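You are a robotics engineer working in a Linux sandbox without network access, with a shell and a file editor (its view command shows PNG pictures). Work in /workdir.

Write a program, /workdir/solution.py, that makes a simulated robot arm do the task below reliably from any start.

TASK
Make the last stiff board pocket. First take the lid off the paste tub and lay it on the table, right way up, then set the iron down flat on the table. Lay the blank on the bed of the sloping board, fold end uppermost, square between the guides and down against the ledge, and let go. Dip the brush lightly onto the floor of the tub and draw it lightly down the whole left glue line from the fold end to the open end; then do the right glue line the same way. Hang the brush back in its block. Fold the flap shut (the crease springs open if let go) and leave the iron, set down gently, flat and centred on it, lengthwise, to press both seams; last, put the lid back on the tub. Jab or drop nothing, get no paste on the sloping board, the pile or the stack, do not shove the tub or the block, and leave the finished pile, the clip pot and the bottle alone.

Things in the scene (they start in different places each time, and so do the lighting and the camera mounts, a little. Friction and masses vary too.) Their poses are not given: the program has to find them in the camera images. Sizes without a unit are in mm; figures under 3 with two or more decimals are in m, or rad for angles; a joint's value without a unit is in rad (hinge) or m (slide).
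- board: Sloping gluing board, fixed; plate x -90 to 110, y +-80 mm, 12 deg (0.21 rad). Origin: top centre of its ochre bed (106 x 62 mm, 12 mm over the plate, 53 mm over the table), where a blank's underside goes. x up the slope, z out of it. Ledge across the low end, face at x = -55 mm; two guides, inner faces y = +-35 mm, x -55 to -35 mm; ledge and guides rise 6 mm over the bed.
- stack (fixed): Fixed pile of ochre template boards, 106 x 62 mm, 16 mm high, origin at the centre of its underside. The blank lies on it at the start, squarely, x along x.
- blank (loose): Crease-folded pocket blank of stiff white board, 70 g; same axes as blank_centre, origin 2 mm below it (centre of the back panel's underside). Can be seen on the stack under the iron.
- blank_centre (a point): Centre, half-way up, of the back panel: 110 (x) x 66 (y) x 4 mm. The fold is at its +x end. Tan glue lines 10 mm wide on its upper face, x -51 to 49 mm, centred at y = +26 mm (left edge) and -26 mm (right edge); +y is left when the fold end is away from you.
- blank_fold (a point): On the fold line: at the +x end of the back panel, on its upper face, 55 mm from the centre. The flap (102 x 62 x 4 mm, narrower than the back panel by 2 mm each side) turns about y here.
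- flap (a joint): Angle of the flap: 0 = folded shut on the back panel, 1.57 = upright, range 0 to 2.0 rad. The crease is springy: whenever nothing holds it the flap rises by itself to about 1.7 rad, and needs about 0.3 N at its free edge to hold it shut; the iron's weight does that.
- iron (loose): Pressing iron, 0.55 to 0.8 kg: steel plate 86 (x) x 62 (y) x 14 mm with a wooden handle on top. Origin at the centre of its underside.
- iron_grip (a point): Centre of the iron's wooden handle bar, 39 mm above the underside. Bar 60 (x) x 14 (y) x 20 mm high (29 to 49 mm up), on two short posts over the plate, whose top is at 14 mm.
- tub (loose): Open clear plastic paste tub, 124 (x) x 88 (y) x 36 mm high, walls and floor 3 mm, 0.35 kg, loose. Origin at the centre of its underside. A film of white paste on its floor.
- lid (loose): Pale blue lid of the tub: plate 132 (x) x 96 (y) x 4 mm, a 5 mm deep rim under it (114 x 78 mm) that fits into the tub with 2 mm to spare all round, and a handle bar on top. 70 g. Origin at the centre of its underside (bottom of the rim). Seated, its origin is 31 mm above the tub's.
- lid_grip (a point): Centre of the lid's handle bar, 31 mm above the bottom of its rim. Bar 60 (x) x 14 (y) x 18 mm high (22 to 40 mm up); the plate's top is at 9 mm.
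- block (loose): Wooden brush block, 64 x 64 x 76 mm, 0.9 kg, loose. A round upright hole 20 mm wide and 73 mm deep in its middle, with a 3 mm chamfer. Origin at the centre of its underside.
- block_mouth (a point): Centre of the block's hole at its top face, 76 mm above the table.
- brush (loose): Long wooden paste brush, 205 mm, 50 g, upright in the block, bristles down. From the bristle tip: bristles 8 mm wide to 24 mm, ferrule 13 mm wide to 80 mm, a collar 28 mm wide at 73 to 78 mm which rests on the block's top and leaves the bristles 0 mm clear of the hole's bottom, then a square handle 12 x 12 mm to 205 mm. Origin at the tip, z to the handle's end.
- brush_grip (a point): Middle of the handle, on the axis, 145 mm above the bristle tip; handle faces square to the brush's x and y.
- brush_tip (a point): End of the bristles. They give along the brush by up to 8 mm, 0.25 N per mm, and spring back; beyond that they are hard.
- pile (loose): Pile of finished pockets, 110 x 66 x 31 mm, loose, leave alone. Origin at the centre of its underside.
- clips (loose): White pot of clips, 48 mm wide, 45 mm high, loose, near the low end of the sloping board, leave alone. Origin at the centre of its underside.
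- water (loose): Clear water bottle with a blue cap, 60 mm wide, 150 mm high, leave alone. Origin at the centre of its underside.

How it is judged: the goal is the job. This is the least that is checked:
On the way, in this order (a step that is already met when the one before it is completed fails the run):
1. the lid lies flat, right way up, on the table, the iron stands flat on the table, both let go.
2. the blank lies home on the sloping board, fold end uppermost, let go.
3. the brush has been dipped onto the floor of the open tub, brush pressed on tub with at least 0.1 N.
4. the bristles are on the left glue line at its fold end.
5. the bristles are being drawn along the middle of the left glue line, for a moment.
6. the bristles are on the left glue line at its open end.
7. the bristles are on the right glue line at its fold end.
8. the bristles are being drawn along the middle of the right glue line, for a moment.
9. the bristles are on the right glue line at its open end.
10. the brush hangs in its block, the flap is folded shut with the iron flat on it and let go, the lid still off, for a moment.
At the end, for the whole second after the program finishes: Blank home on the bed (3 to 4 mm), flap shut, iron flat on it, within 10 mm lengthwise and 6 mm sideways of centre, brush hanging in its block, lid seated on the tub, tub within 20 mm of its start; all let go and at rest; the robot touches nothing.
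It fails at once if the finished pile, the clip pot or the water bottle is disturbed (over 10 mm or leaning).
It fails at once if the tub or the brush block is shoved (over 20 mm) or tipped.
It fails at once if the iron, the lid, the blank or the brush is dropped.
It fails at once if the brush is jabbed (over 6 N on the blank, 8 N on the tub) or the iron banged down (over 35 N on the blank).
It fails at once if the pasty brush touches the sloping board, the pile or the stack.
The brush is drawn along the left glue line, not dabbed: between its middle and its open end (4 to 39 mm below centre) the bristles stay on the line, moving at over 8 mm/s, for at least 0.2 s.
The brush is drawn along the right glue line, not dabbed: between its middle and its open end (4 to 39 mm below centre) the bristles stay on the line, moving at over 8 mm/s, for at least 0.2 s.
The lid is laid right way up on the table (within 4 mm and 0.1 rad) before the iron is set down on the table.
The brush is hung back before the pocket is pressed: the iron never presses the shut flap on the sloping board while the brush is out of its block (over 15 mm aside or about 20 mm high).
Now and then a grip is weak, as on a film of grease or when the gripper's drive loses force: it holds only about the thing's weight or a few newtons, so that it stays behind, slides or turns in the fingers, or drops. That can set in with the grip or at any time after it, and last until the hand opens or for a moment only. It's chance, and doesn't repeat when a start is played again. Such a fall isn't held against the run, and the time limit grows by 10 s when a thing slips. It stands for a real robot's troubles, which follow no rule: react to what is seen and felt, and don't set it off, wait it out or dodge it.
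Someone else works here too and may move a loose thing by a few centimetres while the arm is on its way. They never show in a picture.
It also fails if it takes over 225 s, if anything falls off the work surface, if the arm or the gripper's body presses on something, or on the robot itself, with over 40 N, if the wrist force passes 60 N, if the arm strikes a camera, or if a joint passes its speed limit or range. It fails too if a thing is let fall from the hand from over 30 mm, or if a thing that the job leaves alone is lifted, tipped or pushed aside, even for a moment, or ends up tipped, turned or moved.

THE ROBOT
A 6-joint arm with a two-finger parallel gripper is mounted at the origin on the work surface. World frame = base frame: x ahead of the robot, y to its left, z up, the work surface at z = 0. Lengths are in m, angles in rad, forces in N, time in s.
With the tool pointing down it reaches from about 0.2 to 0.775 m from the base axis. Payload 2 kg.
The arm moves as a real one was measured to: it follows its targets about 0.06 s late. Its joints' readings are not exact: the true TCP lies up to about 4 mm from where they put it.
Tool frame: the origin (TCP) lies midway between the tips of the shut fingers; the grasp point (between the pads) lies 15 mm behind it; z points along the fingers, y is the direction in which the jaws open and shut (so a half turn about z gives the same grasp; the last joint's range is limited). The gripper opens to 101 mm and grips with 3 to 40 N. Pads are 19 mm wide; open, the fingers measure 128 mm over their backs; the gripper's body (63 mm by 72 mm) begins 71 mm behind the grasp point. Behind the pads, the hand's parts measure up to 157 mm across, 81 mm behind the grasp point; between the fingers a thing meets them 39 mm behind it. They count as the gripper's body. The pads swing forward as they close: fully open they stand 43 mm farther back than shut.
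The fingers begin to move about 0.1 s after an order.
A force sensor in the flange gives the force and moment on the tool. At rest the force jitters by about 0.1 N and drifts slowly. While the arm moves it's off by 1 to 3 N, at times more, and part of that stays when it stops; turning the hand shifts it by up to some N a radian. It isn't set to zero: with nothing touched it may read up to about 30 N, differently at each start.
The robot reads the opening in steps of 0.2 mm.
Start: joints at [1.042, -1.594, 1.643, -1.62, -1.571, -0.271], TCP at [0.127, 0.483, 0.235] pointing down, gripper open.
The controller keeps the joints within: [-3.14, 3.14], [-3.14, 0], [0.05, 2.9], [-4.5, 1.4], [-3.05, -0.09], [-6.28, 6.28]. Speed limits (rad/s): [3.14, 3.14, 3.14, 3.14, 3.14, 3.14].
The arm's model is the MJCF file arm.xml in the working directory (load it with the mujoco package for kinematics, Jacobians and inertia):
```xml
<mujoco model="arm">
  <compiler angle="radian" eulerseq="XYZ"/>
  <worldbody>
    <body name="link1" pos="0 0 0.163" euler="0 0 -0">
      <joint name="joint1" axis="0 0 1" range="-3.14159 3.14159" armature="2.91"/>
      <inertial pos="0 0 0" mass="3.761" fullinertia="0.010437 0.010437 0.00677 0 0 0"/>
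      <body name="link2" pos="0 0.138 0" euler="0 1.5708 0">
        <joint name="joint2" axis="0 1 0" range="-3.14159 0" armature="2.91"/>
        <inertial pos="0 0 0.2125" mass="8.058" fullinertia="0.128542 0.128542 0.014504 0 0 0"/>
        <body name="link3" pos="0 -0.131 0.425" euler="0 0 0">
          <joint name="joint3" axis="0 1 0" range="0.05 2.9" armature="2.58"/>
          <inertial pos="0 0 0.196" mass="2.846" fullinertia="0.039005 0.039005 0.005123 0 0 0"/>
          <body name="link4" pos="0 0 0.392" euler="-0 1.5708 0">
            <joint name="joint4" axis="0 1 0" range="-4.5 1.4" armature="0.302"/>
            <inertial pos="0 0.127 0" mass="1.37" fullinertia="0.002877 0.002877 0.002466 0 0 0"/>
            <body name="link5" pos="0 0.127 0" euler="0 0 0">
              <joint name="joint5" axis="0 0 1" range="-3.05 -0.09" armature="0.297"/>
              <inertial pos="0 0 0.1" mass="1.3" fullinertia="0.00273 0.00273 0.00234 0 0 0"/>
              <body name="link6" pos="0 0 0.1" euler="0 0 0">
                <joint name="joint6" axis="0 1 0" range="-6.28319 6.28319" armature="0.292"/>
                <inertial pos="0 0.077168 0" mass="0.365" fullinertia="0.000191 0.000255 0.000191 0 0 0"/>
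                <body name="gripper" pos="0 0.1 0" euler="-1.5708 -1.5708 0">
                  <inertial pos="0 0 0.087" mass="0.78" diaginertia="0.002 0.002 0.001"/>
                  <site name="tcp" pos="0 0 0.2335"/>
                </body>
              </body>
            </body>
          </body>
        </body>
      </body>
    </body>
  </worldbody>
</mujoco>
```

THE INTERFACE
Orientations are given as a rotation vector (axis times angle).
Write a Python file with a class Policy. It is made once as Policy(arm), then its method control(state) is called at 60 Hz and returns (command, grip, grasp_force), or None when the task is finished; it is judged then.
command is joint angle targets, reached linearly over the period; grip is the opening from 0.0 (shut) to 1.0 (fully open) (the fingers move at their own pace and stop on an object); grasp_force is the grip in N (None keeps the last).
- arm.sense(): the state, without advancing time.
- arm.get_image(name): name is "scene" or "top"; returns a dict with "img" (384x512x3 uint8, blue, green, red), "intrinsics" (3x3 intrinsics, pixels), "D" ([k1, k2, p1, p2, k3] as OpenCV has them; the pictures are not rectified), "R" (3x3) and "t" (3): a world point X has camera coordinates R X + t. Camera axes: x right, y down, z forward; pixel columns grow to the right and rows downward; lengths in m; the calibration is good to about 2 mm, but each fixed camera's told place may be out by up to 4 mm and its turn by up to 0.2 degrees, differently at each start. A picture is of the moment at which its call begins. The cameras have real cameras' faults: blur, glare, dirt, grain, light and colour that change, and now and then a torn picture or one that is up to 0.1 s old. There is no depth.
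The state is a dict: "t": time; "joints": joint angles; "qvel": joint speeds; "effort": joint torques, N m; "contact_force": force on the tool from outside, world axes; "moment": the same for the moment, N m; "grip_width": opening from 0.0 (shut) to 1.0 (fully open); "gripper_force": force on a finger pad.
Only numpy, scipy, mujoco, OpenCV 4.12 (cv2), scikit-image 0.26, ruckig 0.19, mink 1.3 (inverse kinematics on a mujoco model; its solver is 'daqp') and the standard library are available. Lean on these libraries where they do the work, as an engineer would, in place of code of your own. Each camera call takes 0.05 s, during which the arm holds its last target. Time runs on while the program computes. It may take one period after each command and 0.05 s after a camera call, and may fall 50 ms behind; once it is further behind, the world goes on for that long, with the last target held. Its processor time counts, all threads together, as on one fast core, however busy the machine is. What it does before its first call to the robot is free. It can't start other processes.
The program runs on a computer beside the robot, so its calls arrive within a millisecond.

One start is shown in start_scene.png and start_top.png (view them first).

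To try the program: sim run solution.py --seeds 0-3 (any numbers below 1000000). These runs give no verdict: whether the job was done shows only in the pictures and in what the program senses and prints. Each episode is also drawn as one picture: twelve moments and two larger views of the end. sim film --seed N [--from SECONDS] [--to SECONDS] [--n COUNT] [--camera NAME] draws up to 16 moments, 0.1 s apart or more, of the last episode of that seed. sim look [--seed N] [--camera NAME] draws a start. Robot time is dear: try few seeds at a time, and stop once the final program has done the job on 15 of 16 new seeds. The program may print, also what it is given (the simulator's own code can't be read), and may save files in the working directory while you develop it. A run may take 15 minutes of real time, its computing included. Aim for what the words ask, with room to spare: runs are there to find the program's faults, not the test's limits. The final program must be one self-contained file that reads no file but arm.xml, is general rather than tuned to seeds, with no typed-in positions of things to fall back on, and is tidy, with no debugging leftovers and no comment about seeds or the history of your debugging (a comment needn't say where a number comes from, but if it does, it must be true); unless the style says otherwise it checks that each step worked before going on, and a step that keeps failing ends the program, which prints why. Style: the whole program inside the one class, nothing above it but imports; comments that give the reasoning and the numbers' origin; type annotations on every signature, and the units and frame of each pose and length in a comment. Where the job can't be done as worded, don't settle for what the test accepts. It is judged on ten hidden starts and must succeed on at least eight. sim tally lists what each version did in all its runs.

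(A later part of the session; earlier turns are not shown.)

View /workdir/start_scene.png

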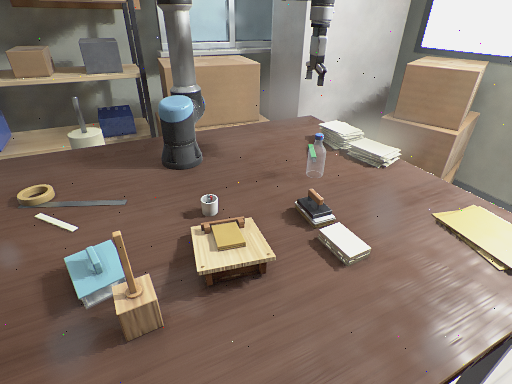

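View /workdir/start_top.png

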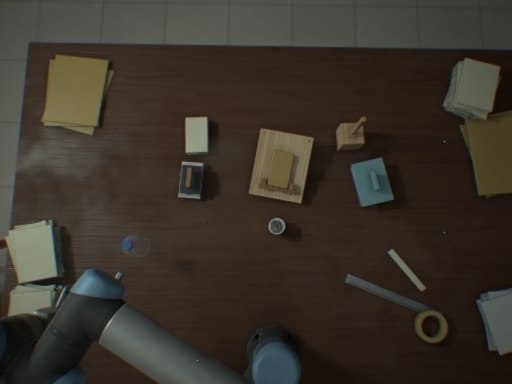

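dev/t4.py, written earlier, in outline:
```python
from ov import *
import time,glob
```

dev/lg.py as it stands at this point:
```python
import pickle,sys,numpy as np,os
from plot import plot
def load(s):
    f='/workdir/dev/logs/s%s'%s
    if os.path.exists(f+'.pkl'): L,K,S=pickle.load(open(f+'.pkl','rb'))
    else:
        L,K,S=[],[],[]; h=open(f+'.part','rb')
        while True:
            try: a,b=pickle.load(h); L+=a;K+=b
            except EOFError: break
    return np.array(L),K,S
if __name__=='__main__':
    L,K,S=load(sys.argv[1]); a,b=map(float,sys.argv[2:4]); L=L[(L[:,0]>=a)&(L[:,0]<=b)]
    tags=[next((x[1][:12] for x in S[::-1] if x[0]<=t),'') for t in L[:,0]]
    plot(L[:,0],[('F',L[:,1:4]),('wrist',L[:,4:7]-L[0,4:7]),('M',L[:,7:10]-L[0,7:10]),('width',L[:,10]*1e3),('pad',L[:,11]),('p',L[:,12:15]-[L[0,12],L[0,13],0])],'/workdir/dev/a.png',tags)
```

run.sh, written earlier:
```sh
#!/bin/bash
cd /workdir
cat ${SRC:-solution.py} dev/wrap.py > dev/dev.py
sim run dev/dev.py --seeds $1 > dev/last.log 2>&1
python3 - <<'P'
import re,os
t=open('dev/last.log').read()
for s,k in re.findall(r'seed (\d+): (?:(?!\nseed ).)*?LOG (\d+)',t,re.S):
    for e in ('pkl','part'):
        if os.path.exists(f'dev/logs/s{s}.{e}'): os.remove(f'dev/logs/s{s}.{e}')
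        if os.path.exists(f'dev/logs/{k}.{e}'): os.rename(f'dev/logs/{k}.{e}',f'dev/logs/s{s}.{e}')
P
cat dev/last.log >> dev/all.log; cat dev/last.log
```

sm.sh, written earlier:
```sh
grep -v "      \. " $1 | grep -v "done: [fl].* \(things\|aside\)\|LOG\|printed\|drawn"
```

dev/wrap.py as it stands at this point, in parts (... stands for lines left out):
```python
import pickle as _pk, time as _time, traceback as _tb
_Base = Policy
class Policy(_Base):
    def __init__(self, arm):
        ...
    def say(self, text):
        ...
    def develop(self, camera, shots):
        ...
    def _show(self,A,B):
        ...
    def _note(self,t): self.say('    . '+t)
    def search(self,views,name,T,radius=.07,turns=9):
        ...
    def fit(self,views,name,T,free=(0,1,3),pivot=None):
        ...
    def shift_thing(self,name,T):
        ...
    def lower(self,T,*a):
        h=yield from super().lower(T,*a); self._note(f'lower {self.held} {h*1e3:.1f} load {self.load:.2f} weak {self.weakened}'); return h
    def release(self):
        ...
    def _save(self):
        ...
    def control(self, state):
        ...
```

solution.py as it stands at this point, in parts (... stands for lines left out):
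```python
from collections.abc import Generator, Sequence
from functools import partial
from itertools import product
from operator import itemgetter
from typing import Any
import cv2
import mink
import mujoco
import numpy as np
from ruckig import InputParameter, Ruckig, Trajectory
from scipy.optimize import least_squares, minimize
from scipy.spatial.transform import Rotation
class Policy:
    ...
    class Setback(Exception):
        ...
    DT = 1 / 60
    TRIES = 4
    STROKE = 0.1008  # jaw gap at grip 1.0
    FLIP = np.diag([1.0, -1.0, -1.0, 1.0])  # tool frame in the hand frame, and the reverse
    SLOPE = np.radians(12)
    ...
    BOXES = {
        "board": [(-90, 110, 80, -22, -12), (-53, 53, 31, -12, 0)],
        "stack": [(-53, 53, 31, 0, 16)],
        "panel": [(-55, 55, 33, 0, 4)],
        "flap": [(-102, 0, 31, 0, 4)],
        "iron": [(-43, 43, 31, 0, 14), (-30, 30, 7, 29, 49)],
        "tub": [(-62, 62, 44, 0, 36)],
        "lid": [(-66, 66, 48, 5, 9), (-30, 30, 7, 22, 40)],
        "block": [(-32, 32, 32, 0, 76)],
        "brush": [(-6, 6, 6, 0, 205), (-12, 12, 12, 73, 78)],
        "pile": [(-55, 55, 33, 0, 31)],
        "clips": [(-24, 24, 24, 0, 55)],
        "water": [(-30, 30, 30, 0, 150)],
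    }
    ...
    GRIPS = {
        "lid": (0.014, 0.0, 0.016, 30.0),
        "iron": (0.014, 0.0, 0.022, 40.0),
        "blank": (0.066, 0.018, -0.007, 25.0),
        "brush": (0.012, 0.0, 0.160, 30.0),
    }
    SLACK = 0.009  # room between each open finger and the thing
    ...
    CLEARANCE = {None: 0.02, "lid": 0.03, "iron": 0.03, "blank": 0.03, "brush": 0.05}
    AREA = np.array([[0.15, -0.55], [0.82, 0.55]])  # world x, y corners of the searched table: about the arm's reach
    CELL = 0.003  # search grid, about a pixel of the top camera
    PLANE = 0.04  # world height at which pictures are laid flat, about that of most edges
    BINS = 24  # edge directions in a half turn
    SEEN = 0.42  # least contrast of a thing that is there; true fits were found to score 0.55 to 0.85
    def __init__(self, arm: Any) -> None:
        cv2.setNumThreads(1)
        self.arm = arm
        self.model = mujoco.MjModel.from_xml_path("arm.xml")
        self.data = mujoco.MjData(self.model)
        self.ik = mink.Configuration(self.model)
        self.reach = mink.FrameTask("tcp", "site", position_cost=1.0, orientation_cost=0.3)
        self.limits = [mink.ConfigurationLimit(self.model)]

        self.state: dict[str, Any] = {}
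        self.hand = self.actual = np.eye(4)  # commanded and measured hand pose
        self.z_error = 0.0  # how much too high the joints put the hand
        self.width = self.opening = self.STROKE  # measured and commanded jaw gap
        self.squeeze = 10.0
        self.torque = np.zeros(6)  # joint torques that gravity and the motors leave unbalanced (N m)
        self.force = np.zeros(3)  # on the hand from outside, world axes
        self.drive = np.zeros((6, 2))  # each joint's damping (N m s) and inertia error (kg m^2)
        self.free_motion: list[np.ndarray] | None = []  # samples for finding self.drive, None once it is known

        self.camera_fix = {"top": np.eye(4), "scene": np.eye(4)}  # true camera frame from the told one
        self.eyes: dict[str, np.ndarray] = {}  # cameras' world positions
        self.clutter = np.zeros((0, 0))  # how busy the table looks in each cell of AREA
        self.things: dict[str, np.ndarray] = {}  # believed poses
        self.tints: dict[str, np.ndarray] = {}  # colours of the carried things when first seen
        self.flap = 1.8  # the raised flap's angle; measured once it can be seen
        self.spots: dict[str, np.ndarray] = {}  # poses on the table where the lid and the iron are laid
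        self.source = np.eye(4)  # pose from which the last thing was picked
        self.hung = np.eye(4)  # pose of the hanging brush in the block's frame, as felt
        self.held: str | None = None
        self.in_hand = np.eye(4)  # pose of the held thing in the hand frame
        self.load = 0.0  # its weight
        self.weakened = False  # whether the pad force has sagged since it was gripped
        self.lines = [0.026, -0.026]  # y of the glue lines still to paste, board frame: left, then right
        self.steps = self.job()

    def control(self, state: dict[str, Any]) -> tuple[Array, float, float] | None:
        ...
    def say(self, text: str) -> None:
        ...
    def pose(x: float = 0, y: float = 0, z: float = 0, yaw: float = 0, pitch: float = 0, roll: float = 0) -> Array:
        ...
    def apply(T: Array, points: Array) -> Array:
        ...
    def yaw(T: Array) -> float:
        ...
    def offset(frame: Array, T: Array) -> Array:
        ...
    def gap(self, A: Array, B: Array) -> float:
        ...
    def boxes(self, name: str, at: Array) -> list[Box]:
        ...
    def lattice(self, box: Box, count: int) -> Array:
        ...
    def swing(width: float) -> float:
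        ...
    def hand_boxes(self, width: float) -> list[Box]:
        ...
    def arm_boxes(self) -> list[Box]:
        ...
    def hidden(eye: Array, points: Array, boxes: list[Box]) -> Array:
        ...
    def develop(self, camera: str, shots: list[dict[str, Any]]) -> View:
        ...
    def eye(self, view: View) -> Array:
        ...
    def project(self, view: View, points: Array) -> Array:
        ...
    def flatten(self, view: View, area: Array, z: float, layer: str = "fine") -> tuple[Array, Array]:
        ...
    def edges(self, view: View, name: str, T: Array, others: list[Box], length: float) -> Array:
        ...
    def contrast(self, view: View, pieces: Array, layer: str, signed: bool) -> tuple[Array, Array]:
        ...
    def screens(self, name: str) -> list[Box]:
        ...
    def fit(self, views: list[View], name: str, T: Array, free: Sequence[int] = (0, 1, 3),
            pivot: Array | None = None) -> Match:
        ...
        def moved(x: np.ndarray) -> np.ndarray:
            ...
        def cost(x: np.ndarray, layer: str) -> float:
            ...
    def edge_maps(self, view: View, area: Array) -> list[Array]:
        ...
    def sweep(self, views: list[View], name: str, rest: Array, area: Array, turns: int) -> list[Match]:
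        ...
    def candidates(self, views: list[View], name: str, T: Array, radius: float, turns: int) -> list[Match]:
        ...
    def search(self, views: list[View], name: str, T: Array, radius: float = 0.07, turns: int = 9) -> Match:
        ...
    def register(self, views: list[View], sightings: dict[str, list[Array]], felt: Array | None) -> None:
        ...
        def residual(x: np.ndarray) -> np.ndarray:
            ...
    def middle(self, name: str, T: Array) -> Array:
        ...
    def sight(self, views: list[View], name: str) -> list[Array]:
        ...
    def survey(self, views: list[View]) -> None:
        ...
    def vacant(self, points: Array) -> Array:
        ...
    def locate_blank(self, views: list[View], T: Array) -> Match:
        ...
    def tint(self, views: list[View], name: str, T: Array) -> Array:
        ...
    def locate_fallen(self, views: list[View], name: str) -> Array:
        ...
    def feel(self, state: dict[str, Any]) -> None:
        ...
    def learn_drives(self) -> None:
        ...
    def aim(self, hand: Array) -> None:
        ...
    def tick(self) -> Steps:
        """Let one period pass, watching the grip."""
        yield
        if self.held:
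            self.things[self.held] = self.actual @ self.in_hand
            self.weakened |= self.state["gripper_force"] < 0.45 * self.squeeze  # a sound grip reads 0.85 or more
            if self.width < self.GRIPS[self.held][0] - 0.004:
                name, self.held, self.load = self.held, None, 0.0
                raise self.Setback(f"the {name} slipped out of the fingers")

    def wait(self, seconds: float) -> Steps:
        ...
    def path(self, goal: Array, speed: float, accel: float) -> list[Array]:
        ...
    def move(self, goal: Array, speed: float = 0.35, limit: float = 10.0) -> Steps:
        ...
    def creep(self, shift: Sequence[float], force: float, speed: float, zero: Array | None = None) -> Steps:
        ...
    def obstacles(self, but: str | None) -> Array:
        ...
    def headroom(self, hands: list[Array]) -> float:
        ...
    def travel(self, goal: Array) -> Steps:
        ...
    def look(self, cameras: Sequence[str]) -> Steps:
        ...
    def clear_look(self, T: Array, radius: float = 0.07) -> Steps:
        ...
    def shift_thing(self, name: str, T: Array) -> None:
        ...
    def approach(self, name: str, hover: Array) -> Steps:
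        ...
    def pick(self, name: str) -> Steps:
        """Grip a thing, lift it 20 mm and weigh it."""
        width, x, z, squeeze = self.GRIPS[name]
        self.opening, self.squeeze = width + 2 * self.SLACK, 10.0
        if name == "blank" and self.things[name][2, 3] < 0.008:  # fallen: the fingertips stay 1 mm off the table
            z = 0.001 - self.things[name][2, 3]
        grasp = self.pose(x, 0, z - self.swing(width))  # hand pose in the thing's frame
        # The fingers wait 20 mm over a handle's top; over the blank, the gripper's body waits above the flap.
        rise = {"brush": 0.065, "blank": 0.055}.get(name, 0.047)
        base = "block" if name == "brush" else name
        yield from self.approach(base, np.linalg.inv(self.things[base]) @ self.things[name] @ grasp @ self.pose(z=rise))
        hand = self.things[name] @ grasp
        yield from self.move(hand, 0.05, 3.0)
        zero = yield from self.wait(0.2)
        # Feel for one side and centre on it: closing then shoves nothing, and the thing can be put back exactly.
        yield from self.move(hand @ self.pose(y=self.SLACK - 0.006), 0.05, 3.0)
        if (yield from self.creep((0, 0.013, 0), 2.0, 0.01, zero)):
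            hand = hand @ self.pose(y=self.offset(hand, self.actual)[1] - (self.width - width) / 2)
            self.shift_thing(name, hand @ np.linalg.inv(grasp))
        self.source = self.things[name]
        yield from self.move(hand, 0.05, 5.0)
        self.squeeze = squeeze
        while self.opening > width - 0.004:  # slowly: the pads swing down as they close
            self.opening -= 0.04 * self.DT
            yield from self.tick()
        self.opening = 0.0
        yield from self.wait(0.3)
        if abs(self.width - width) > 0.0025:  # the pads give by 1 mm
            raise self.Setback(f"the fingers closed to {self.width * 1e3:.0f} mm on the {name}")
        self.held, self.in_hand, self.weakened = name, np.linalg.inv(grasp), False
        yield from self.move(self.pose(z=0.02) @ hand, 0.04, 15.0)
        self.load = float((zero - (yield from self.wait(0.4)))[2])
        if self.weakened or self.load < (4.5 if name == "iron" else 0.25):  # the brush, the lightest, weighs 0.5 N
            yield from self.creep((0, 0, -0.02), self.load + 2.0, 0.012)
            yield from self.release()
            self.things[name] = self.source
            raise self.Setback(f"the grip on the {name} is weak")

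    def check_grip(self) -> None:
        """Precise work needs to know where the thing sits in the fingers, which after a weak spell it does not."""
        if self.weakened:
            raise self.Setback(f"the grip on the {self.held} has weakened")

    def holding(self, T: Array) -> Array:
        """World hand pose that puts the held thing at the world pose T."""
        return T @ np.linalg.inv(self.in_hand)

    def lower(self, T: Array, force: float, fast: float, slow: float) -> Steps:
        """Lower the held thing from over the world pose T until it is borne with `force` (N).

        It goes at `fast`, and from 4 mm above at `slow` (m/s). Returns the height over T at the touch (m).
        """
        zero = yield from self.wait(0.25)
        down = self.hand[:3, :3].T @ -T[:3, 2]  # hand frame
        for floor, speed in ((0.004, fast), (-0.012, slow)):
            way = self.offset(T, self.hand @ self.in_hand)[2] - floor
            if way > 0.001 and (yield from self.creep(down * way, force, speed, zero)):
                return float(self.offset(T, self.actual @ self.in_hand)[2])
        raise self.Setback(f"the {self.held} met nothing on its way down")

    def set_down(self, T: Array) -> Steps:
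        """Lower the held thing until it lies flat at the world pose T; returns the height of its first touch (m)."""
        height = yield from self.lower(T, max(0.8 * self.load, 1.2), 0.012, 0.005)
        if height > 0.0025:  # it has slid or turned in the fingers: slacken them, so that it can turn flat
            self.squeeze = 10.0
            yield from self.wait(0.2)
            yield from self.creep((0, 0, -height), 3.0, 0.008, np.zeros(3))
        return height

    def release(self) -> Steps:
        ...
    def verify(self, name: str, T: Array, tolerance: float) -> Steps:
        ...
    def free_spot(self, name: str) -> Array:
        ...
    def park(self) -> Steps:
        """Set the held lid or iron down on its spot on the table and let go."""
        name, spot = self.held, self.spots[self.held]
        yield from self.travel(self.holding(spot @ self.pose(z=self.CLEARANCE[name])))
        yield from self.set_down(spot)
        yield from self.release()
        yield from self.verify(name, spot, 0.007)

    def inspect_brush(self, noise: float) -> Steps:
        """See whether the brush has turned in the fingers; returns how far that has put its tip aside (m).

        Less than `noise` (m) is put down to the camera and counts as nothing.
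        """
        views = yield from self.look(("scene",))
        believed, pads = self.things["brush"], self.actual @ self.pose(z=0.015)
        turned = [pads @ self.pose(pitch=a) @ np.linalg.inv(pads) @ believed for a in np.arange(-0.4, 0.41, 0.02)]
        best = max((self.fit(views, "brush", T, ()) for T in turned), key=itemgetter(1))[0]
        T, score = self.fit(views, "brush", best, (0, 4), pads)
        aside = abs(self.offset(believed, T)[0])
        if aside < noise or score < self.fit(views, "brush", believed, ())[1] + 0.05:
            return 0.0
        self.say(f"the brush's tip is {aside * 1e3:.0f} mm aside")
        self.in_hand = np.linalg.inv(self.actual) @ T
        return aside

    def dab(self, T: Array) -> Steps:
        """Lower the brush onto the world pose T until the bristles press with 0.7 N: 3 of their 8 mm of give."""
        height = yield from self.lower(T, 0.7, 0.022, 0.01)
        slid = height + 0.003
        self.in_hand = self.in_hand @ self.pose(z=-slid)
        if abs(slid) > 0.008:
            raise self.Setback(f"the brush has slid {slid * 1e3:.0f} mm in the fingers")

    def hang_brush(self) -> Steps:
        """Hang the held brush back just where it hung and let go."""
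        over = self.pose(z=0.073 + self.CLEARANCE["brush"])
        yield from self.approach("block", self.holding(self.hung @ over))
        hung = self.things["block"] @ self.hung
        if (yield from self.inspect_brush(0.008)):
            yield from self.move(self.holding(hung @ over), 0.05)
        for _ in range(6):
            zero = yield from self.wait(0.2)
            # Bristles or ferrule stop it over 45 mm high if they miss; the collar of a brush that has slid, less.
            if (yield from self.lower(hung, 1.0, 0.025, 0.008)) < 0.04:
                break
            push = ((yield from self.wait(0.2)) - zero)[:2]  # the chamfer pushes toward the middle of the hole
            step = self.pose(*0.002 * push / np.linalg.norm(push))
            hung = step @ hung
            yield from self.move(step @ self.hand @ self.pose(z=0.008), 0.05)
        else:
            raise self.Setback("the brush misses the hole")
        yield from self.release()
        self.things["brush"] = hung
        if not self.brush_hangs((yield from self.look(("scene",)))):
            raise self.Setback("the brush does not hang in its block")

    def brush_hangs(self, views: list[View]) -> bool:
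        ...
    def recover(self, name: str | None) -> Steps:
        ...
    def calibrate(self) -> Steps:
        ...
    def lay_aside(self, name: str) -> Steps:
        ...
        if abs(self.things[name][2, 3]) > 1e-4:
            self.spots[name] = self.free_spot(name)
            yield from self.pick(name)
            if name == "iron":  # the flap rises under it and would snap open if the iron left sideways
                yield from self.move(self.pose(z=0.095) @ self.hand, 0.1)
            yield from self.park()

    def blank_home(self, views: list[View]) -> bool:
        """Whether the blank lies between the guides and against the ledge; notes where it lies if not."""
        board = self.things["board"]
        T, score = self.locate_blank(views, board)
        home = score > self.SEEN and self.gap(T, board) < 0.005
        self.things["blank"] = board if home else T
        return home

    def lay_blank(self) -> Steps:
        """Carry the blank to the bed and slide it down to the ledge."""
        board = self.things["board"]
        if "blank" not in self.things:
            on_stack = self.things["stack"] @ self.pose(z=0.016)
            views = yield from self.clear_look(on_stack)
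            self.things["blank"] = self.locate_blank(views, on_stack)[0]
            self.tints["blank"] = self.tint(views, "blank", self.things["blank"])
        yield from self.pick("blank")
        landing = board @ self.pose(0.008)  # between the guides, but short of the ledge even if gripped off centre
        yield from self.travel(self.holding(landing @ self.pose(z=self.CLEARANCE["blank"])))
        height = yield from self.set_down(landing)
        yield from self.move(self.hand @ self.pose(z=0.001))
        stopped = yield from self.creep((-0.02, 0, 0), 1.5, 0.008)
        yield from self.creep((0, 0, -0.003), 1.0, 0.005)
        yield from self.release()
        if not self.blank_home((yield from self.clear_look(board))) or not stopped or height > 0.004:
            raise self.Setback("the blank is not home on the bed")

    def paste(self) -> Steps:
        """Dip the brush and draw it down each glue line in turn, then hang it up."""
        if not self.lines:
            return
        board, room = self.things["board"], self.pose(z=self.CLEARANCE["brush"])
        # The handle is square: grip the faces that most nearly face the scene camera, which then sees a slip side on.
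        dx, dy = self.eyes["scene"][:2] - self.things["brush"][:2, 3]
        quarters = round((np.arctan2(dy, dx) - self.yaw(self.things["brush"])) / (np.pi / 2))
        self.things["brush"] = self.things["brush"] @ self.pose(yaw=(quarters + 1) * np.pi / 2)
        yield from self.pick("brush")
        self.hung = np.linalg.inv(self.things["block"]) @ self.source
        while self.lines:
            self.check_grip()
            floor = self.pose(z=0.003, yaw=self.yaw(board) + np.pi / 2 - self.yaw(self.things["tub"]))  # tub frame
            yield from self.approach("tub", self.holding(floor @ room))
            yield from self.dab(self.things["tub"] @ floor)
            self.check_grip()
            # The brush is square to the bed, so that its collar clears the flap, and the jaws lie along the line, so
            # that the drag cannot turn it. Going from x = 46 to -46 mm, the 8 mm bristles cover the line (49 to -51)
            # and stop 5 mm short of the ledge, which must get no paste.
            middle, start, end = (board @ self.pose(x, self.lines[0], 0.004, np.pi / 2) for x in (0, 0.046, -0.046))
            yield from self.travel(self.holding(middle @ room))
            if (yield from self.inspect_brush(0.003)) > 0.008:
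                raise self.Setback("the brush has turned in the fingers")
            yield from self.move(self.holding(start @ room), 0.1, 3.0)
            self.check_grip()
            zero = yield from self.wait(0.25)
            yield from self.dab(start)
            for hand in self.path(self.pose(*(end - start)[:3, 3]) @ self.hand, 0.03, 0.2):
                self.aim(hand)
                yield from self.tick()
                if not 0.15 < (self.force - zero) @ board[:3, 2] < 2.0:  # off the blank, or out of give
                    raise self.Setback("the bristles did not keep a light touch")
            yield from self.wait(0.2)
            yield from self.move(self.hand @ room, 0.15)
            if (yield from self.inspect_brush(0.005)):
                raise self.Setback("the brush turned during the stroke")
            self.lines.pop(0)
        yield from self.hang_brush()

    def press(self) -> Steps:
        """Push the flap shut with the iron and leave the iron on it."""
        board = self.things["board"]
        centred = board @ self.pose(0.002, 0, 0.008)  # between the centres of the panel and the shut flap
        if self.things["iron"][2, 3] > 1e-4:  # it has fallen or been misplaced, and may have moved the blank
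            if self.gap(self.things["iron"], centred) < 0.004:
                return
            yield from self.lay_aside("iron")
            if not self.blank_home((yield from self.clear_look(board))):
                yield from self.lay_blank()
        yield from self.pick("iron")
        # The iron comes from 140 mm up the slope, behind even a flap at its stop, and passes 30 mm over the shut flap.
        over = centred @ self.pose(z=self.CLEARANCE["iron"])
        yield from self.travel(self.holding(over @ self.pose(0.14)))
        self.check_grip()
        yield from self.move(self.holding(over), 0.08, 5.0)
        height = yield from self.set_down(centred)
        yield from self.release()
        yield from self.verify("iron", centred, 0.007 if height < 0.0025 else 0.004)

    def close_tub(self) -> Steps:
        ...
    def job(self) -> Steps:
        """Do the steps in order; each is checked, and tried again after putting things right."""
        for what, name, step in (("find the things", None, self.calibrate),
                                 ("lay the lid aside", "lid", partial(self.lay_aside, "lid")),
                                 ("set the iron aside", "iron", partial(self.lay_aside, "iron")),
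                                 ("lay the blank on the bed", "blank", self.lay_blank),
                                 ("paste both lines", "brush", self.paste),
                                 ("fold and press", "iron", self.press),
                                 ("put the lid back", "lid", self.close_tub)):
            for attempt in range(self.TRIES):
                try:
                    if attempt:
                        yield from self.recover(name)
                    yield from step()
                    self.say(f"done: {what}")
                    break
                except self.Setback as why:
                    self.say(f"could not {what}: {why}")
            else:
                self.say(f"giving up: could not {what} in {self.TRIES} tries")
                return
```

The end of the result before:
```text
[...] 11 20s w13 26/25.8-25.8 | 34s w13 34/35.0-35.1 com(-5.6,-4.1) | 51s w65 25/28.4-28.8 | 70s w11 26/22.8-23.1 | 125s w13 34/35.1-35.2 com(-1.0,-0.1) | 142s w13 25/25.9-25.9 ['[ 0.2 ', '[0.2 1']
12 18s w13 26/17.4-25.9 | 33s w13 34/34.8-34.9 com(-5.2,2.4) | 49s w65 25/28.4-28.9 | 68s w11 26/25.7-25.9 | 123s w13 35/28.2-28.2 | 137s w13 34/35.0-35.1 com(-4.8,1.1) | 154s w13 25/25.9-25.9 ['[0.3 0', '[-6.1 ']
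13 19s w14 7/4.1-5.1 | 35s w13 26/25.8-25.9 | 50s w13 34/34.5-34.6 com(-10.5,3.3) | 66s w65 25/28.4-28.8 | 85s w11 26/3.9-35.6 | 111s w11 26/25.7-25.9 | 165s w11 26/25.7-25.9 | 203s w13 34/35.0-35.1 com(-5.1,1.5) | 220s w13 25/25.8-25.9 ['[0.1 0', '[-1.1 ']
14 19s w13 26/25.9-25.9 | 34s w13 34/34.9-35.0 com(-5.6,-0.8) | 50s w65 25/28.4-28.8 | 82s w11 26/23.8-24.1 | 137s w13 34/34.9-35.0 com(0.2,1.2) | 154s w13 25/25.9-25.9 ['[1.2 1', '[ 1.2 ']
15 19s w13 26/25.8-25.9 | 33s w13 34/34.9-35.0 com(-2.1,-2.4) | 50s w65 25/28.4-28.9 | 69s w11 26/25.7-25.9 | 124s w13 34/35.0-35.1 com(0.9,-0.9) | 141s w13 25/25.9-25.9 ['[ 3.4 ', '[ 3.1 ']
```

```bash
cd /workdir/dev; cat > t10.py <<'E'
from t4 import *
for s in sys.argv[1:]:
    L,K,S=load(s);p=mk()
    V=views(p,K,len(times(K))-1)
    print(s,[(n,show(p.things[n],r[0])[:18],round(r[1],2)) for n in ('pile','clips','block') for r in [p.search(V,n,p.things[n])]])
E
python3 t10.py 4 6 7 8 9 10 11 12 13 14 15; python3 lg.py 12 17 27; cp a.png c.png; python3 lg.py 12 122 127; sim tally | tail -8
```

View /workdir/dev/c.png

```text
4 [('pile', '[-0.2  0.2  0. ] [', 0.71), ('clips', '[-2.5 -1.6  0. ] [', 0.85), ('block', '[0. 0. 0.] [0. 0. ', 0.71)]
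6 [('pile', '[ 0.5 -0.7  0. ] [', 0.61), ('clips', '[-0.1  0.2  0. ] [', 0.85), ('block', '[ 0.1 -0.   0. ] [', 0.75)]
7 [('pile', '[ 0.2 -0.   0. ] [', 0.73), ('clips', '[-2.6 -0.   0. ] [', 0.86), ('block', '[-0.1 -0.2  0. ] [', 0.71)]
8 [('pile', '[-0.1  0.2  0. ] [', 0.75), ('clips', '[-2.6  0.1  0. ] [', 0.87), ('block', '[ 0.1 -0.1  0. ] [', 0.8)]
9 [('pile', '[-0.5  0.3  0. ] [', 0.66), ('clips', '[-0.7  0.4  0. ] [', 0.88), ('block', '[0.3 0.1 0. ] [ 0.', 0.78)]
10 [('pile', '[ 0.1 -0.2  0. ] [', 0.75), ('clips', '[-1.4  0.1  0. ] [', 0.87), ('block', '[-0.1 -0.3  0. ] [', 0.78)]
11 [('pile', '[0.1 0.3 0. ] [ 0.', 0.79), ('clips', '[-2.1 -0.5  0. ] [', 0.87), ('block', '[0.1 0.3 0. ] [ 0.', 0.75)]
12 [('pile', '[ 0.1 -0.1  0. ] [', 0.75), ('clips', '[ 0.4 -0.1  0. ] [', 0.88), ('block', '[-0.1  0.1  0. ] [', 0.77)]
13 [('pile', '[ 0.5 -0.1  0. ] [', 0.75), ('clips', '[ 0.3 -0.3  0. ] [', 0.85), ('block', '[-0.1  0.3  0. ] [', 0.77)]
14 [('pile', '[ 0.1 -0.1  0. ] [', 0.81), ('clips', '[-0.7  0.2  0. ] [', 0.86), ('block', '[-0.6  0.6  0. ] [', 0.71)]
15 [('pile', '[0.  0.1 0. ] [ 0.', 0.8), ('clips', '[-1.9  2.   0. ] [', 0.87), ('block', '[-0.1 -0.   0. ] [', 0.77)]
version 2, dev/grab.py: 24 runs, on seeds 0-23; peak wrist force 0 N, highest fall 0 mm, largest shift of a thing to be left alone 0 mm
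version 3, dev/exp1.py: 1 runs, on seeds 3; peak wrist force 9 N, highest fall 0 mm, largest shift of a thing to be left alone 0 mm
version 4, dev/dev.py: 1 runs, on seeds 3; peak wrist force 18 N, highest fall 0 mm, largest shift of a thing to be left alone 0 mm
version 5, dev/dev.py: 1 runs, on seeds 3; peak wrist force 11 N, highest fall 0 mm, largest shift of a thing to be left alone 0 mm
version 6, dev/dev.py: 3 runs, on seeds 3-5; peak wrist force 37 N, highest fall 0 mm, largest shift of a thing to be left alone 198 mm
version 7, dev/dev.py: 3 runs, on seeds 4,6-7; peak wrist force 12 N, highest fall 0 mm, largest shift of a thing to be left alone 0 mm
version 8, dev/dev.py: 8 runs, on seeds 8-15; peak wrist force 13 N, highest fall 0 mm, largest shift of a thing to be left alone 0 mm
The program as it stands hasn't run.
```

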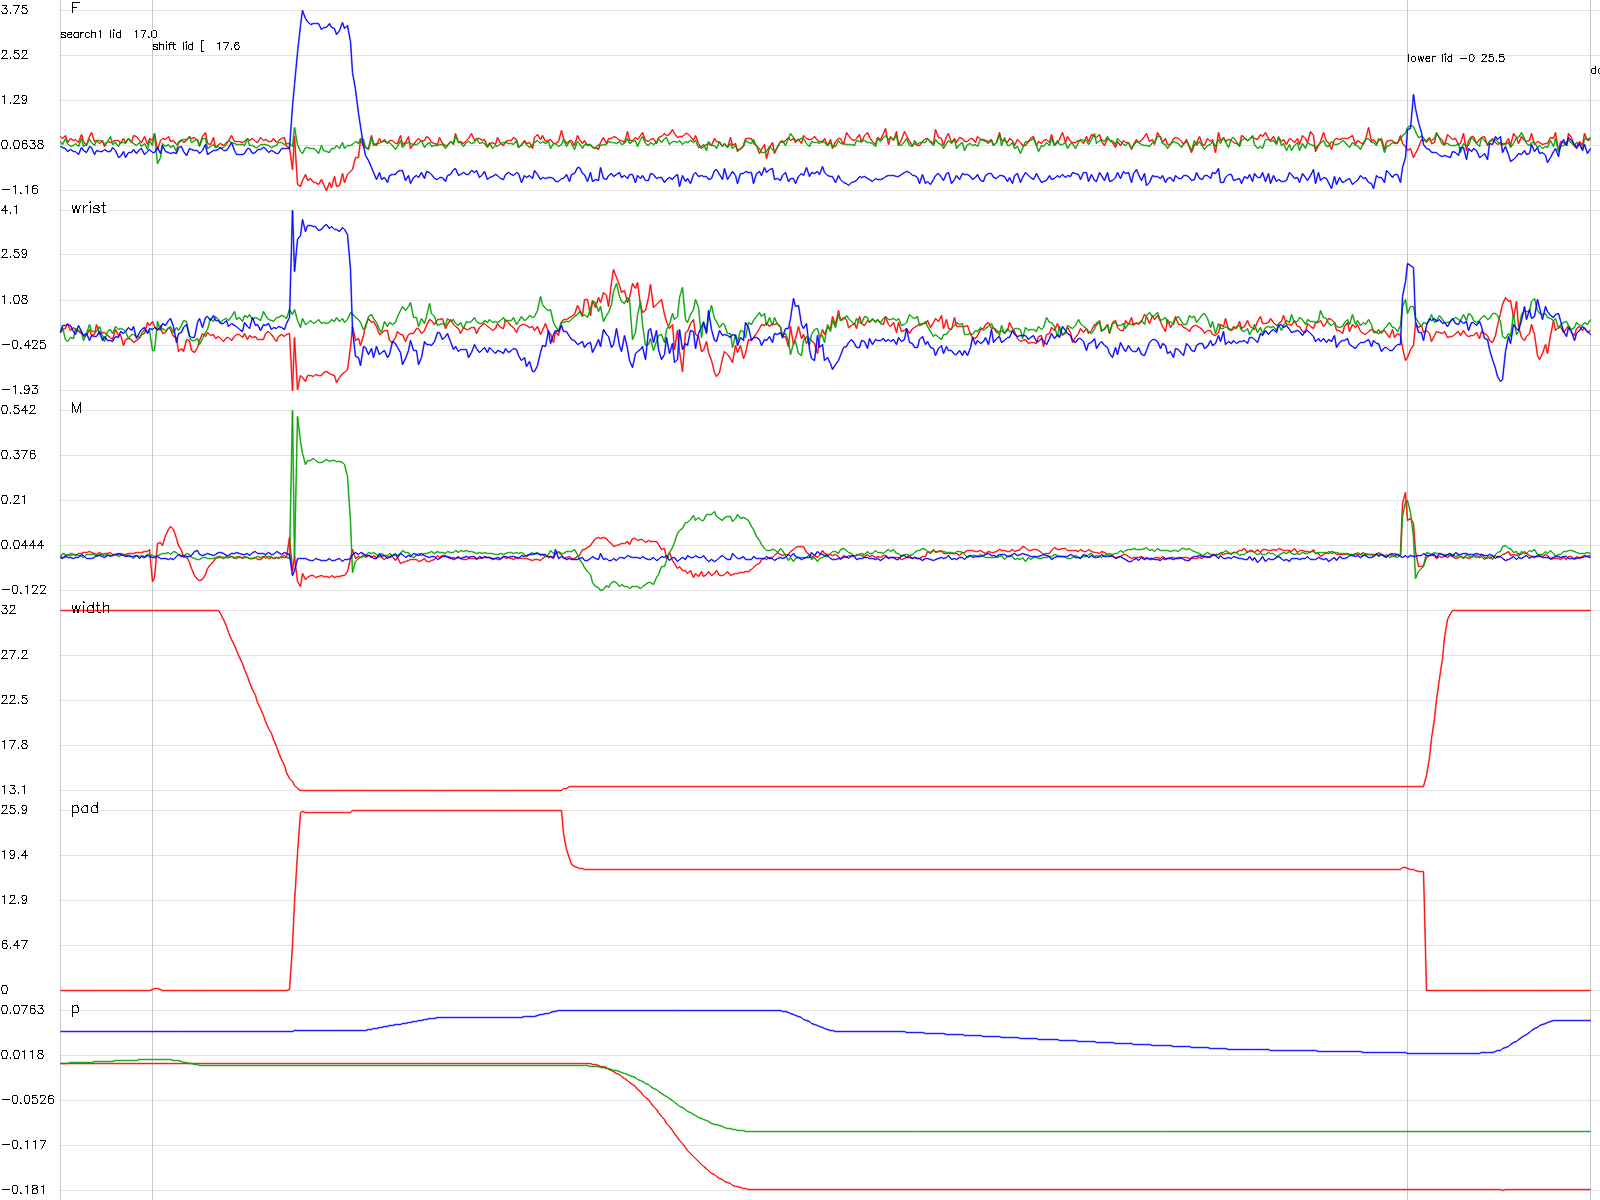

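```bash
cd /workdir/dev; python3 - <<'E'
from lg import *
np.set_printoptions(suppress=True,precision=1,linewidth=220)
for s,t in ((11,69.5),(14,69.5),(14,82),(12,123),(13,19),(9,74),(15,68.7)):
    L,K,S=load(s); i=np.where((L[:,0]>t-.5)&(L[:,11]>3))[0][0]
    print(s,L[i,0].round(1),'pad',L[i:i+110:4,11]); print('     w',L[i:i+110:4,10]*1e3); print('    Fz',L[i:i+110:4,3])
E
```

```text
11 70.4 pad [ 6.1 25.7 25.8 25.9 25.9 25.7 23.2 23.  23.  23.  23.  23.  23.  23.  23.  23.  23.  23.  23.  23.  23.  23.  23.  23.  23.  23.  23.  23. ]
     w [11.9 11.2 11.2 11.2 11.2 11.2 11.2 11.2 11.2 11.2 11.2 11.2 11.2 11.2 11.2 11.2 11.2 11.2 11.2 11.2 11.2 11.2 11.2 11.2 11.2 11.2 11.2 11.2]
    Fz [ 0.4  1.3  1.3  1.2  1.2  1.3  0.4 -0.3 -0.5 -0.5 -0.5 -0.5 -0.5 -0.5 -0.8 -0.6 -0.4 -0.5 -0.5 -0.4 -0.6 -0.6 -0.5 -0.3 -0.4 -0.5 -0.6 -0.4]
14 69.7 pad [ 5.9 25.8 25.8 25.9  3.3  1.8  1.7  1.7  1.7  1.7  1.7  1.7  1.7  1.6  1.5  1.6  1.6  1.6  1.6  1.6  1.6  1.6  1.6  1.6  1.6  1.6  1.6  1.7]
     w [11.9 11.2 11.2 11.2 11.9 11.9 11.9 11.9 11.9 11.9 11.9 11.9 11.9 11.9 11.9 11.9 11.9 11.9 11.9 11.9 11.9 11.9 11.9 11.9 11.9 11.9 11.9 11.9]
    Fz [ 0.7  1.2  1.2  1.3  0.3  0.2 -0.1 -0.  -0.4 -0.3 -0.2 -0.2 -0.1 -0.2 -0.1 -0.1  0.1  0.2  0.2  0.2  0.3  0.2  0.1  0.2  0.1  0.2  0.   0.2]
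14 82.3 pad [ 5.9 25.8 25.8 26.  26.  26.  25.7 24.1 23.9 23.9 23.9 23.9 23.9 23.9 23.9 23.9 23.9 23.9 23.9 23.9 23.9 23.9 23.9 23.9 23.9 23.9 23.9 23.9]
     w [11.7 11.2 11.2 11.2 11.2 11.2 11.2 11.2 11.2 11.2 11.2 11.2 11.2 11.2 11.2 11.2 11.2 11.2 11.2 11.2 11.2 11.2 11.2 11.2 11.2 11.2 11.2 11.2]
    Fz [ 0.6  1.2  1.3  1.   1.1  1.2  0.4 -0.3 -0.4 -0.6 -0.6 -0.5 -0.5 -0.3 -0.5 -0.3 -0.3 -0.3 -0.5 -0.5 -0.5 -0.3 -0.4 -0.3 -0.6 -0.6 -0.5 -0.4]
12 123.3 pad [ 6.1 33.7 33.7 34.6 34.6 34.6 33.7 31.9 28.9 28.1 28.1 28.1 28.2 28.2 28.2 28.2 28.2 28.3 28.3 28.3 28.3 28.3 28.3 28.3 28.3 28.7 29.2 28.5]
     w [13.8 13.1 12.9 12.9 12.9 12.9 12.9 12.9 12.9 12.9 12.8 12.6 12.4 12.2 12.1 12.1 12.1 12.1 12.1 12.1 12.1 12.1 12.1 12.1 12.1 12.1 12.1 12.1]
    Fz [ 0.9  7.6  7.9  5.7  4.1  3.7  1.  -1.7 -2.1 -2.2 -2.2 -2.1 -2.  -2.  -2.  -2.  -1.7 -1.6 -1.5 -1.5 -1.4 -1.2 -1.3 -1.3 -1.3 -0.1  2.1  0.2]
13 19.3 pad [ 6.  25.7 25.7 26.   5.9  4.7  4.5  4.3  3.9  4.1  4.1  4.1  4.1  4.1  4.   4.1  4.1  4.1  4.1  4.1  4.1  4.1  4.1  4.1  4.1  4.1  4.2  4.4]
     w [13.8 13.1 13.1 13.1 13.8 13.8 13.8 13.8 13.8 13.8 13.8 13.8 13.8 13.8 13.8 13.8 13.8 13.8 13.8 13.8 13.8 13.8 13.8 13.8 13.8 13.8 13.8 13.8]
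    Fz [ 1.   3.6  3.3  2.8  0.9  0.3  0.  -0.3 -0.6 -0.4 -0.5 -0.3 -0.5 -0.5 -0.7 -0.5 -0.2  0.1  0.3  0.4  0.3  0.2  0.4  0.2  0.3  0.3  0.3  0.1]
9 74.5 pad [ 8.  23.2 23.4 29.  14.3 12.9 12.7 12.6 12.5 32.7 32.6 32.6 32.6 32.6 32.6 32.6 32.6 32.6 32.6 32.6 32.6 32.6 32.6 32.6 32.6 32.6 32.6 32.6]
     w [66.  65.3 65.3 64.9 65.5 65.5 65.5 65.5 65.5 64.8 64.8 64.8 64.8 64.8 64.8 64.8 64.8 64.8 64.8 64.8 64.8 64.8 64.8 64.8 64.8 64.8 64.8 64.8]
    Fz [ 2.4  9.7  9.5  6.8  1.5  1.   0.2 -0.6 -1.  -1.  -1.  -0.9 -0.9 -0.9 -0.9 -0.5 -0.6 -0.8 -0.6 -0.7 -0.9 -0.8 -0.8 -0.9 -0.8 -0.9 -0.9 -1. ]
15 69.5 pad [ 6.3 25.9 25.9 25.9 25.9 25.9 25.7 25.7 25.7 25.7 25.7 25.7 25.7 25.7 25.7 25.7 25.7 25.7 25.7 25.7 25.7 25.7 25.7 25.7 25.7 25.7 25.7 25.7]
     w [11.9 11.2 11.2 11.2 11.2 11.2 11.2 11.2 11.2 11.2 11.2 11.2 11.2 11.2 11.2 11.2 11.2 11.2 11.2 11.2 11.2 11.2 11.2 11.2 11.2 11.2 11.2 11.2]
    Fz [ 0.8  1.6  1.4  1.5  1.5  1.4  0.7 -0.1 -0.6 -0.6 -0.6 -0.5 -0.5 -0.5 -0.5 -0.4 -0.6 -0.6 -0.7 -0.5 -0.5 -0.5 -0.5 -0.5 -0.7 -0.5 -0.6 -0.7]
```

```bash
cd /workdir; python3 - <<'E'
s=open('solution.py').read()
def rep(a,b):
    global s
    assert s.count(a)==1,(s.count(a),a); s=s.replace(a,b)
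def between(a,b,new):
    global s
    i=s.index(a); j=s.index(b,i); s=s[:i]+new+s[j:]
rep('''        self.weakened = False  # whether the pad force has sagged since it was gripped
''','''        self.pad = 0.0  # its steady pad force, 0 until it has been lifted
        self.slips = 0  # how often the pad force has jumped since it was gripped
        self.lost = True  # whether a setback may have left the thing in question anywhere
''')
rep('''        """Let one period pass, watching the grip."""''','''        """Let one period pass, watching the grip.

        A sound grip's pad force stays within 0.5 N; in every slip that was observed it jumped by 6 N or more.
        """''')
rep('''            self.weakened |= self.state["gripper_force"] < 0.45 * self.squeeze  # a sound grip reads 0.85 or more
''','''            if self.pad and abs(self.state["gripper_force"] - self.pad) > 2.0:
                self.pad, self.slips = self.state["gripper_force"], self.slips + 1
''')
between('''        self.held, self.in_hand, self.weakened =''','''    def holding(''','''        self.held, self.in_hand, self.pad, self.slips = name, np.linalg.inv(grasp), 0.0, 0
        yield from self.move(self.pose(z=0.02) @ hand, 0.04, 15.0)
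        self.load = float((zero - (yield from self.wait(0.4)))[2])
        if self.weak() or self.load < (4.5 if name == "iron" else 0.25):  # the brush, the lightest, weighs 0.5 N
            yield from self.creep((0, 0, -0.02), self.load + 2.0, 0.012)
            yield from self.release()
            self.things[name], self.lost = self.source, False
            raise self.Setback(f"the grip on the {name} is weak")
        self.pad = self.state["gripper_force"]
        self.slips = int(self.pad > 0.95 * squeeze)  # fingers that have slid and caught again press harder

    def weak(self) -> bool:
        """Whether the grip is weak just now; sound ones read 0.76 of the ordered force or more."""
        return self.state["gripper_force"] < 0.7 * self.squeeze

    def check_grip(self) -> None:
        """Precise work is not to be begun with a thing that may be sliding."""
        if self.weak():
            raise self.Setback(f"the grip on the {self.held} has weakened")

''')
between('''    def lower(''','''    def set_down(''','''    def lower(self, T: Array, force: float, speed: float, final: float) -> Steps:
        """Lower the held thing from over the world pose T until it is borne with `force` (N).

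        It feels its way at `speed`, and from 4 mm above at `final` (m/s); if no slip has been felt, it is
        first brought quickly to 10 mm above. Returns the height over T at the touch (m).
        """
        zero = yield from self.wait(0.25)
        down = self.hand[:3, :3].T @ -T[:3, 2]  # hand frame
        for floor, pace in ((0.01, speed if self.slips else 0.05), (0.004, speed), (-0.012, final)):
            way = self.offset(T, self.hand @ self.in_hand)[2] - floor
            if way > 0.001 and (yield from self.creep(down * way, force, pace, zero)):
                return float(self.offset(T, self.actual @ self.in_hand)[2])
        raise self.Setback(f"the {self.held} met nothing on its way down")

''')
between('''    def inspect_brush(''','''    def dab(''','''    def inspect_brush(self, noise: float) -> Steps:
        """See where the brush sits across the jaws; returns by how much the belief about its tip was corrected (m).

        An offset of under `noise` (m) is put down to the camera.
        """
        views = yield from self.look(("scene",))
        believed, pads = self.things["brush"], self.actual @ self.pose(z=0.015)
        T, score = self.fit(views, "brush", believed, (0,))
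        turns = [pads @ self.pose(pitch=a) @ np.linalg.inv(pads) @ believed for a in np.arange(-0.4, 0.41, 0.02)]
        best = max((self.fit(views, "brush", P, ()) for P in turns), key=itemgetter(1))[0]
        turned, better = self.fit(views, "brush", best, (0, 4), pads)
        if better > score + (0.04 if self.slips else 0.12):  # things behind the grey ferrule can feign a small turn
            T, score = turned, better
        aside = abs(self.offset(believed, T)[0])
        if aside < noise or score < self.SEEN:
            return 0.0
        self.in_hand = np.linalg.inv(self.actual) @ T
        return aside

''')
rep('''        if abs(slid) > 0.008:
''','''        if np.linalg.norm(self.in_hand[:3, 3]) > 0.185:  # under 20 mm of the handle is left between the pads
''')
rep('''            raise self.Setback(f"the brush has slid {slid * 1e3:.0f} mm in the fingers")''','''            raise self.Setback("the brush has slid far down the fingers")''')
rep('''        slid = height + 0.003
        self.in_hand = self.in_hand @ self.pose(z=-slid)
''','''        self.in_hand = self.in_hand @ self.pose(z=-0.003 - height)  # the touch shows how far it has slid
''')
rep('''        if (yield from self.inspect_brush(0.008)):
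            yield from self.move(self.holding(hung @ over), 0.05)
        for _ in range(6):
''','''        if (yield from self.inspect_brush(0.007)):
            yield from self.move(self.holding(hung @ over), 0.05)
        for _ in range(6):
''')
rep('''            if (yield from self.inspect_brush(0.003)) > 0.008:
                raise self.Setback("the brush has turned in the fingers")
            yield from self.move(self.holding(start @ room), 0.1, 3.0)
            self.check_grip()
            zero = yield from self.wait(0.25)
            yield from self.dab(start)
''','''            slips = self.slips
            if (yield from self.inspect_brush(0.003)) > 0.025:
                raise self.Setback("the brush has turned far in the fingers")
            yield from self.move(self.holding(start @ room), 0.1, 3.0)
            self.check_grip()
            if self.slips > slips:  # it has slipped since it was looked at
                continue
            zero = yield from self.wait(0.25)
            yield from self.dab(start)
''')
rep('''            if (yield from self.inspect_brush(0.005)):
                raise self.Setback("the brush turned during the stroke")
            self.lines.pop(0)
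''','''            if (yield from self.inspect_brush(0.004 if self.slips > slips else 0.007)):
                raise self.Setback("the brush turned during the stroke")
            self.lines.pop(0)
''')
rep('''            self.check_grip()
            # The brush is square''','''            # The brush is square''')
between('''    def blank_home(''','''    def lay_blank(''','''    def blank_home(self, views: list[View], tolerance: float) -> bool:
        """Whether the blank is seen within `tolerance` (m) of its place on the bed; notes where it lies."""
        board = self.things["board"]
        T, score = self.locate_blank(views, board)
        home = score > self.SEEN and self.gap(T, board) < tolerance
        self.things["blank"] = board if home else T
        return home

''')
between('''        height = yield from self.set_down(landing)''','''    def paste(''','''        yield from self.set_down(landing)
        yield from self.move(self.hand @ self.pose(z=0.001))
        stopped = yield from self.creep((-0.022, 0, 0), 1.5, 0.008)
        yield from self.creep((0, 0, -0.003), 1.0, 0.005)
        yield from self.release()
        # Only the ledge can have stopped it, or the guides' ends 20 mm higher, so then a rough look will do.
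        if not (stopped and self.blank_home((yield from self.look(("scene",))), 0.01)):
            if not self.blank_home((yield from self.clear_look(board)), 0.01 if stopped else 0.003):
                raise self.Setback("the blank is not home on the bed")

''')
rep("if not self.blank_home((yield from self.clear_look(board))):\n                yield","if not self.blank_home((yield from self.clear_look(board)), 0.004):\n                yield")
rep('''        self.check_grip()
        # A rim''','''        if self.slips:  # its height in the fingers is what tells whether it is seated
            raise self.Setback("the lid has slipped in the fingers")
        # A rim''')
rep('''        if name:
            self.opening =''','''        elif not self.lost:
            return
        if name:
            self.opening =''')
rep('''                        yield from self.recover(name)
''','''                        yield from self.recover(name)
                    self.lost = True
''')
open('solution.py','w').write(s)
s=open('dev/wrap.py').read().replace("weak {self.weakened}","slips {self.slips}");open('dev/wrap.py','w').write(s)
E
cat > dev/inject.py <<'E'

_Logged = Policy
class Policy(_Logged):
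    """Fault injection: the plan is chosen by the start's camera offset."""
    def _plan(self):
        import json
        plans=json.load(open('/workdir/dev/plans.json')); f0=self._f0
        return plans[min(plans,key=lambda k:abs(float(k)-f0))]
    def develop(self,camera,shots):
        if camera=='top' and not hasattr(self,'_f0'):
            self._f0=float(shots[0]['t'][0]); self._todo=self._plan(); self._grips={}; self._calls={}; self._since=None; self._open=0
        return super().develop(camera,shots)
    def approach(self,name,hover):
        n=self._calls[name]=self._calls.get(name,0)+1
        for f in self._todo:
            if f[:3]==['move',name,n]:
                self.say(f'INJECT {f}'); _Base.shift_thing(self,name,self.things[name]@self.pose(f[3],f[4],0,f[5]))
        yield from super().approach(name,hover)
    def control(self,state):
        out=super().control(state)
        if out is None or not hasattr(self,'_todo'): return out
        if self.held and self._since is None:
            self._since=state['t']; self._grips[self.held]=self._grips.get(self.held,0)+1
        if not self.held: self._since=None
        for f in self._todo:
            if f[0]=='drop' and self.held==f[1] and self._grips[self.held]==f[2] and state['t']-self._since>f[3]:
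                self.say(f'INJECT {f} at {self.things[self.held][:3,3].round(3)}'); f[0]='x'; self._open=state['t']+.3; self._w0=self.width
        if state['t']<self._open: return out[0],(self._w0+.004)/self.STROKE,out[2]
        return out
E
cat > dev/inj.sh <<'E'
#!/bin/bash
cd /workdir; cat solution.py dev/wrap.py dev/inject.py > dev/tmp.py; cp dev/wrap.py dev/wrap.bak
sed 's#cat ${SRC:-solution.py} dev/wrap.py#cat dev/tmp.py#' dev/run.sh > dev/run2.sh; bash dev/run2.sh $1
E
cat > dev/mkplan.py <<'E'
import pickle,json
def plan(P): json.dump({str(float(pickle.load(open('/workdir/dev/starts/s%03d.pkl'%s,'rb'))['top'][0]['t'][0])):v for s,v in P.items()},open('/workdir/dev/plans.json','w'))
E
cd dev; python3 - <<'E'
from mkplan import plan
plan({16:[['move','lid',1,.025,.015,.1],['drop','iron',1,3.9],['drop','blank',1,2.4],['move','tub',3,.02,-.02,.05]],
      17:[['drop','lid',1,2.0],['move','iron',1,.015,.02,.1],['move','block',1,-.02,.02,.2],['drop','iron',2,3.0]],
      18:[['drop','iron',1,2.0],['drop','blank',1,1.6],['move','block',2,.02,.02,.1],['drop','lid',2,2.2]],
      19:[['move','blank',1,.02,0,0],['drop','blank',1,4.0],['move','tub',1,-.025,.01,.1],['drop','iron',2,7.0]]})
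E
bash inj.sh 16-19 > r3.txt; bash sm.sh r3.txt
```

```text
seed 16: ran (114.29 s, 21.69 s of it while the program computed)
  peaks (forces smoothed over 0.04 s; joint_speed as a share of its limit): {'wrist_N': 17.66, 'joint_speed': 0.34}
      13.6 s  INJECT ['move', 'lid', 1, 0.025, 0.015, 0.1]
      17.9 s  the lid has been moved by 29 mm
      41.4 s  INJECT ['drop', 'iron', 1, 3.9] at [ 0.381 -0.151  0.062]
      41.8 s  could not set the iron aside: the iron slipped out of the fingers
      44.7 s  done: set the iron aside
      57.1 s  INJECT ['drop', 'blank', 1, 2.4] at [ 0.486 -0.19   0.108]
      57.5 s  could not lay the blank on the bed: the blank slipped out of the fingers
      75.0 s  could not lay the blank on the bed: the fingers closed to 62 mm on the blank
      93.5 s  could not lay the blank on the bed: the fingers closed to 62 mm on the blank
     112.9 s  could not lay the blank on the bed: the fingers closed to 61 mm on the blank
     112.9 s  giving up: could not lay the blank on the bed in 4 tries
    wall 268 in control 109 looks 28
seed 17: ran (143.14 s, 15.84 s of it while the program computed)
  peaks (forces smoothed over 0.04 s; joint_speed as a share of its limit): {'wrist_N': 8.94, 'joint_speed': 0.64}
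      21.4 s  INJECT ['drop', 'lid', 1, 2.0] at [ 0.438 -0.247  0.061]
      21.9 s  could not lay the lid aside: the lid slipped out of the fingers
      24.3 s  INJECT ['move', 'iron', 1, 0.015, 0.02, 0.1]
      33.8 s  the iron has been moved by 25 mm
      47.5 s  done: set the iron aside
      66.3 s  done: lay the blank on the bed
      66.3 s  INJECT ['move', 'block', 1, -0.02, 0.02, 0.2]
      70.5 s  the block has been moved by 29 mm
     119.3 s  done: paste both lines
     128.7 s  INJECT ['drop', 'iron', 2, 3.0] at [0.604 0.041 0.208]
     129.2 s  could not fold and press: the iron slipped out of the fingers
     131.8 s  could not fold and press: the iron cannot be found right way up
     136.0 s  could not fold and press: the iron cannot be found right way up
     139.2 s  could not fold and press: the iron cannot be found right way up
     139.2 s  giving up: could not fold and press in 4 tries
    wall 306 in control 107 looks 34
seed 18: ran (113.73 s, 24.43 s of it while the program computed)
  peaks (forces smoothed over 0.04 s; joint_speed as a share of its limit): {'wrist_N': 50.99, 'joint_speed': 0.35}
      34.5 s  INJECT ['drop', 'iron', 1, 2.0] at [0.509 0.274 0.12 ]
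      34.9 s  could not set the iron aside: the iron slipped out of the fingers
      56.7 s  could not set the iron aside: the iron does not lie where it was put
      58.9 s  done: set the iron aside
      68.7 s  could not lay the blank on the bed: the fingers closed to 73 mm on the blank
      83.5 s  could not lay the blank on the bed: the fingers closed to 74 mm on the blank
      98.3 s  could not lay the blank on the bed: the fingers closed to 74 mm on the blank
     112.3 s  could not lay the blank on the bed: the fingers closed to 74 mm on the blank
     112.3 s  giving up: could not lay the blank on the bed in 4 tries
    wall 271 in control 109 looks 25
seed 19: ran (169.92 s, 9.47 s of it while the program computed)
  peaks (forces smoothed over 0.04 s; joint_speed as a share of its limit): {'wrist_N': 10.79, 'joint_speed': 0.52}
      40.3 s  done: set the iron aside
      41.9 s  INJECT ['move', 'blank', 1, 0.02, 0, 0]
      46.8 s  the blank has been moved by 20 mm
      61.6 s  INJECT ['drop', 'blank', 1, 4.0] at [0.544 0.023 0.084]
      62.0 s  could not lay the blank on the bed: the blank slipped out of the fingers
      83.9 s  done: lay the blank on the bed
      91.7 s  INJECT ['move', 'tub', 1, -0.025, 0.01, 0.1]
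      98.8 s  the tub has been moved by 27 mm
     141.0 s  done: paste both lines
     154.1 s  INJECT ['drop', 'iron', 2, 7.0] at [0.537 0.025 0.088]
     155.8 s  done: fold and press
     168.4 s  done: put the lid back
    wall 342 in control 99 looks 36
4 run
```

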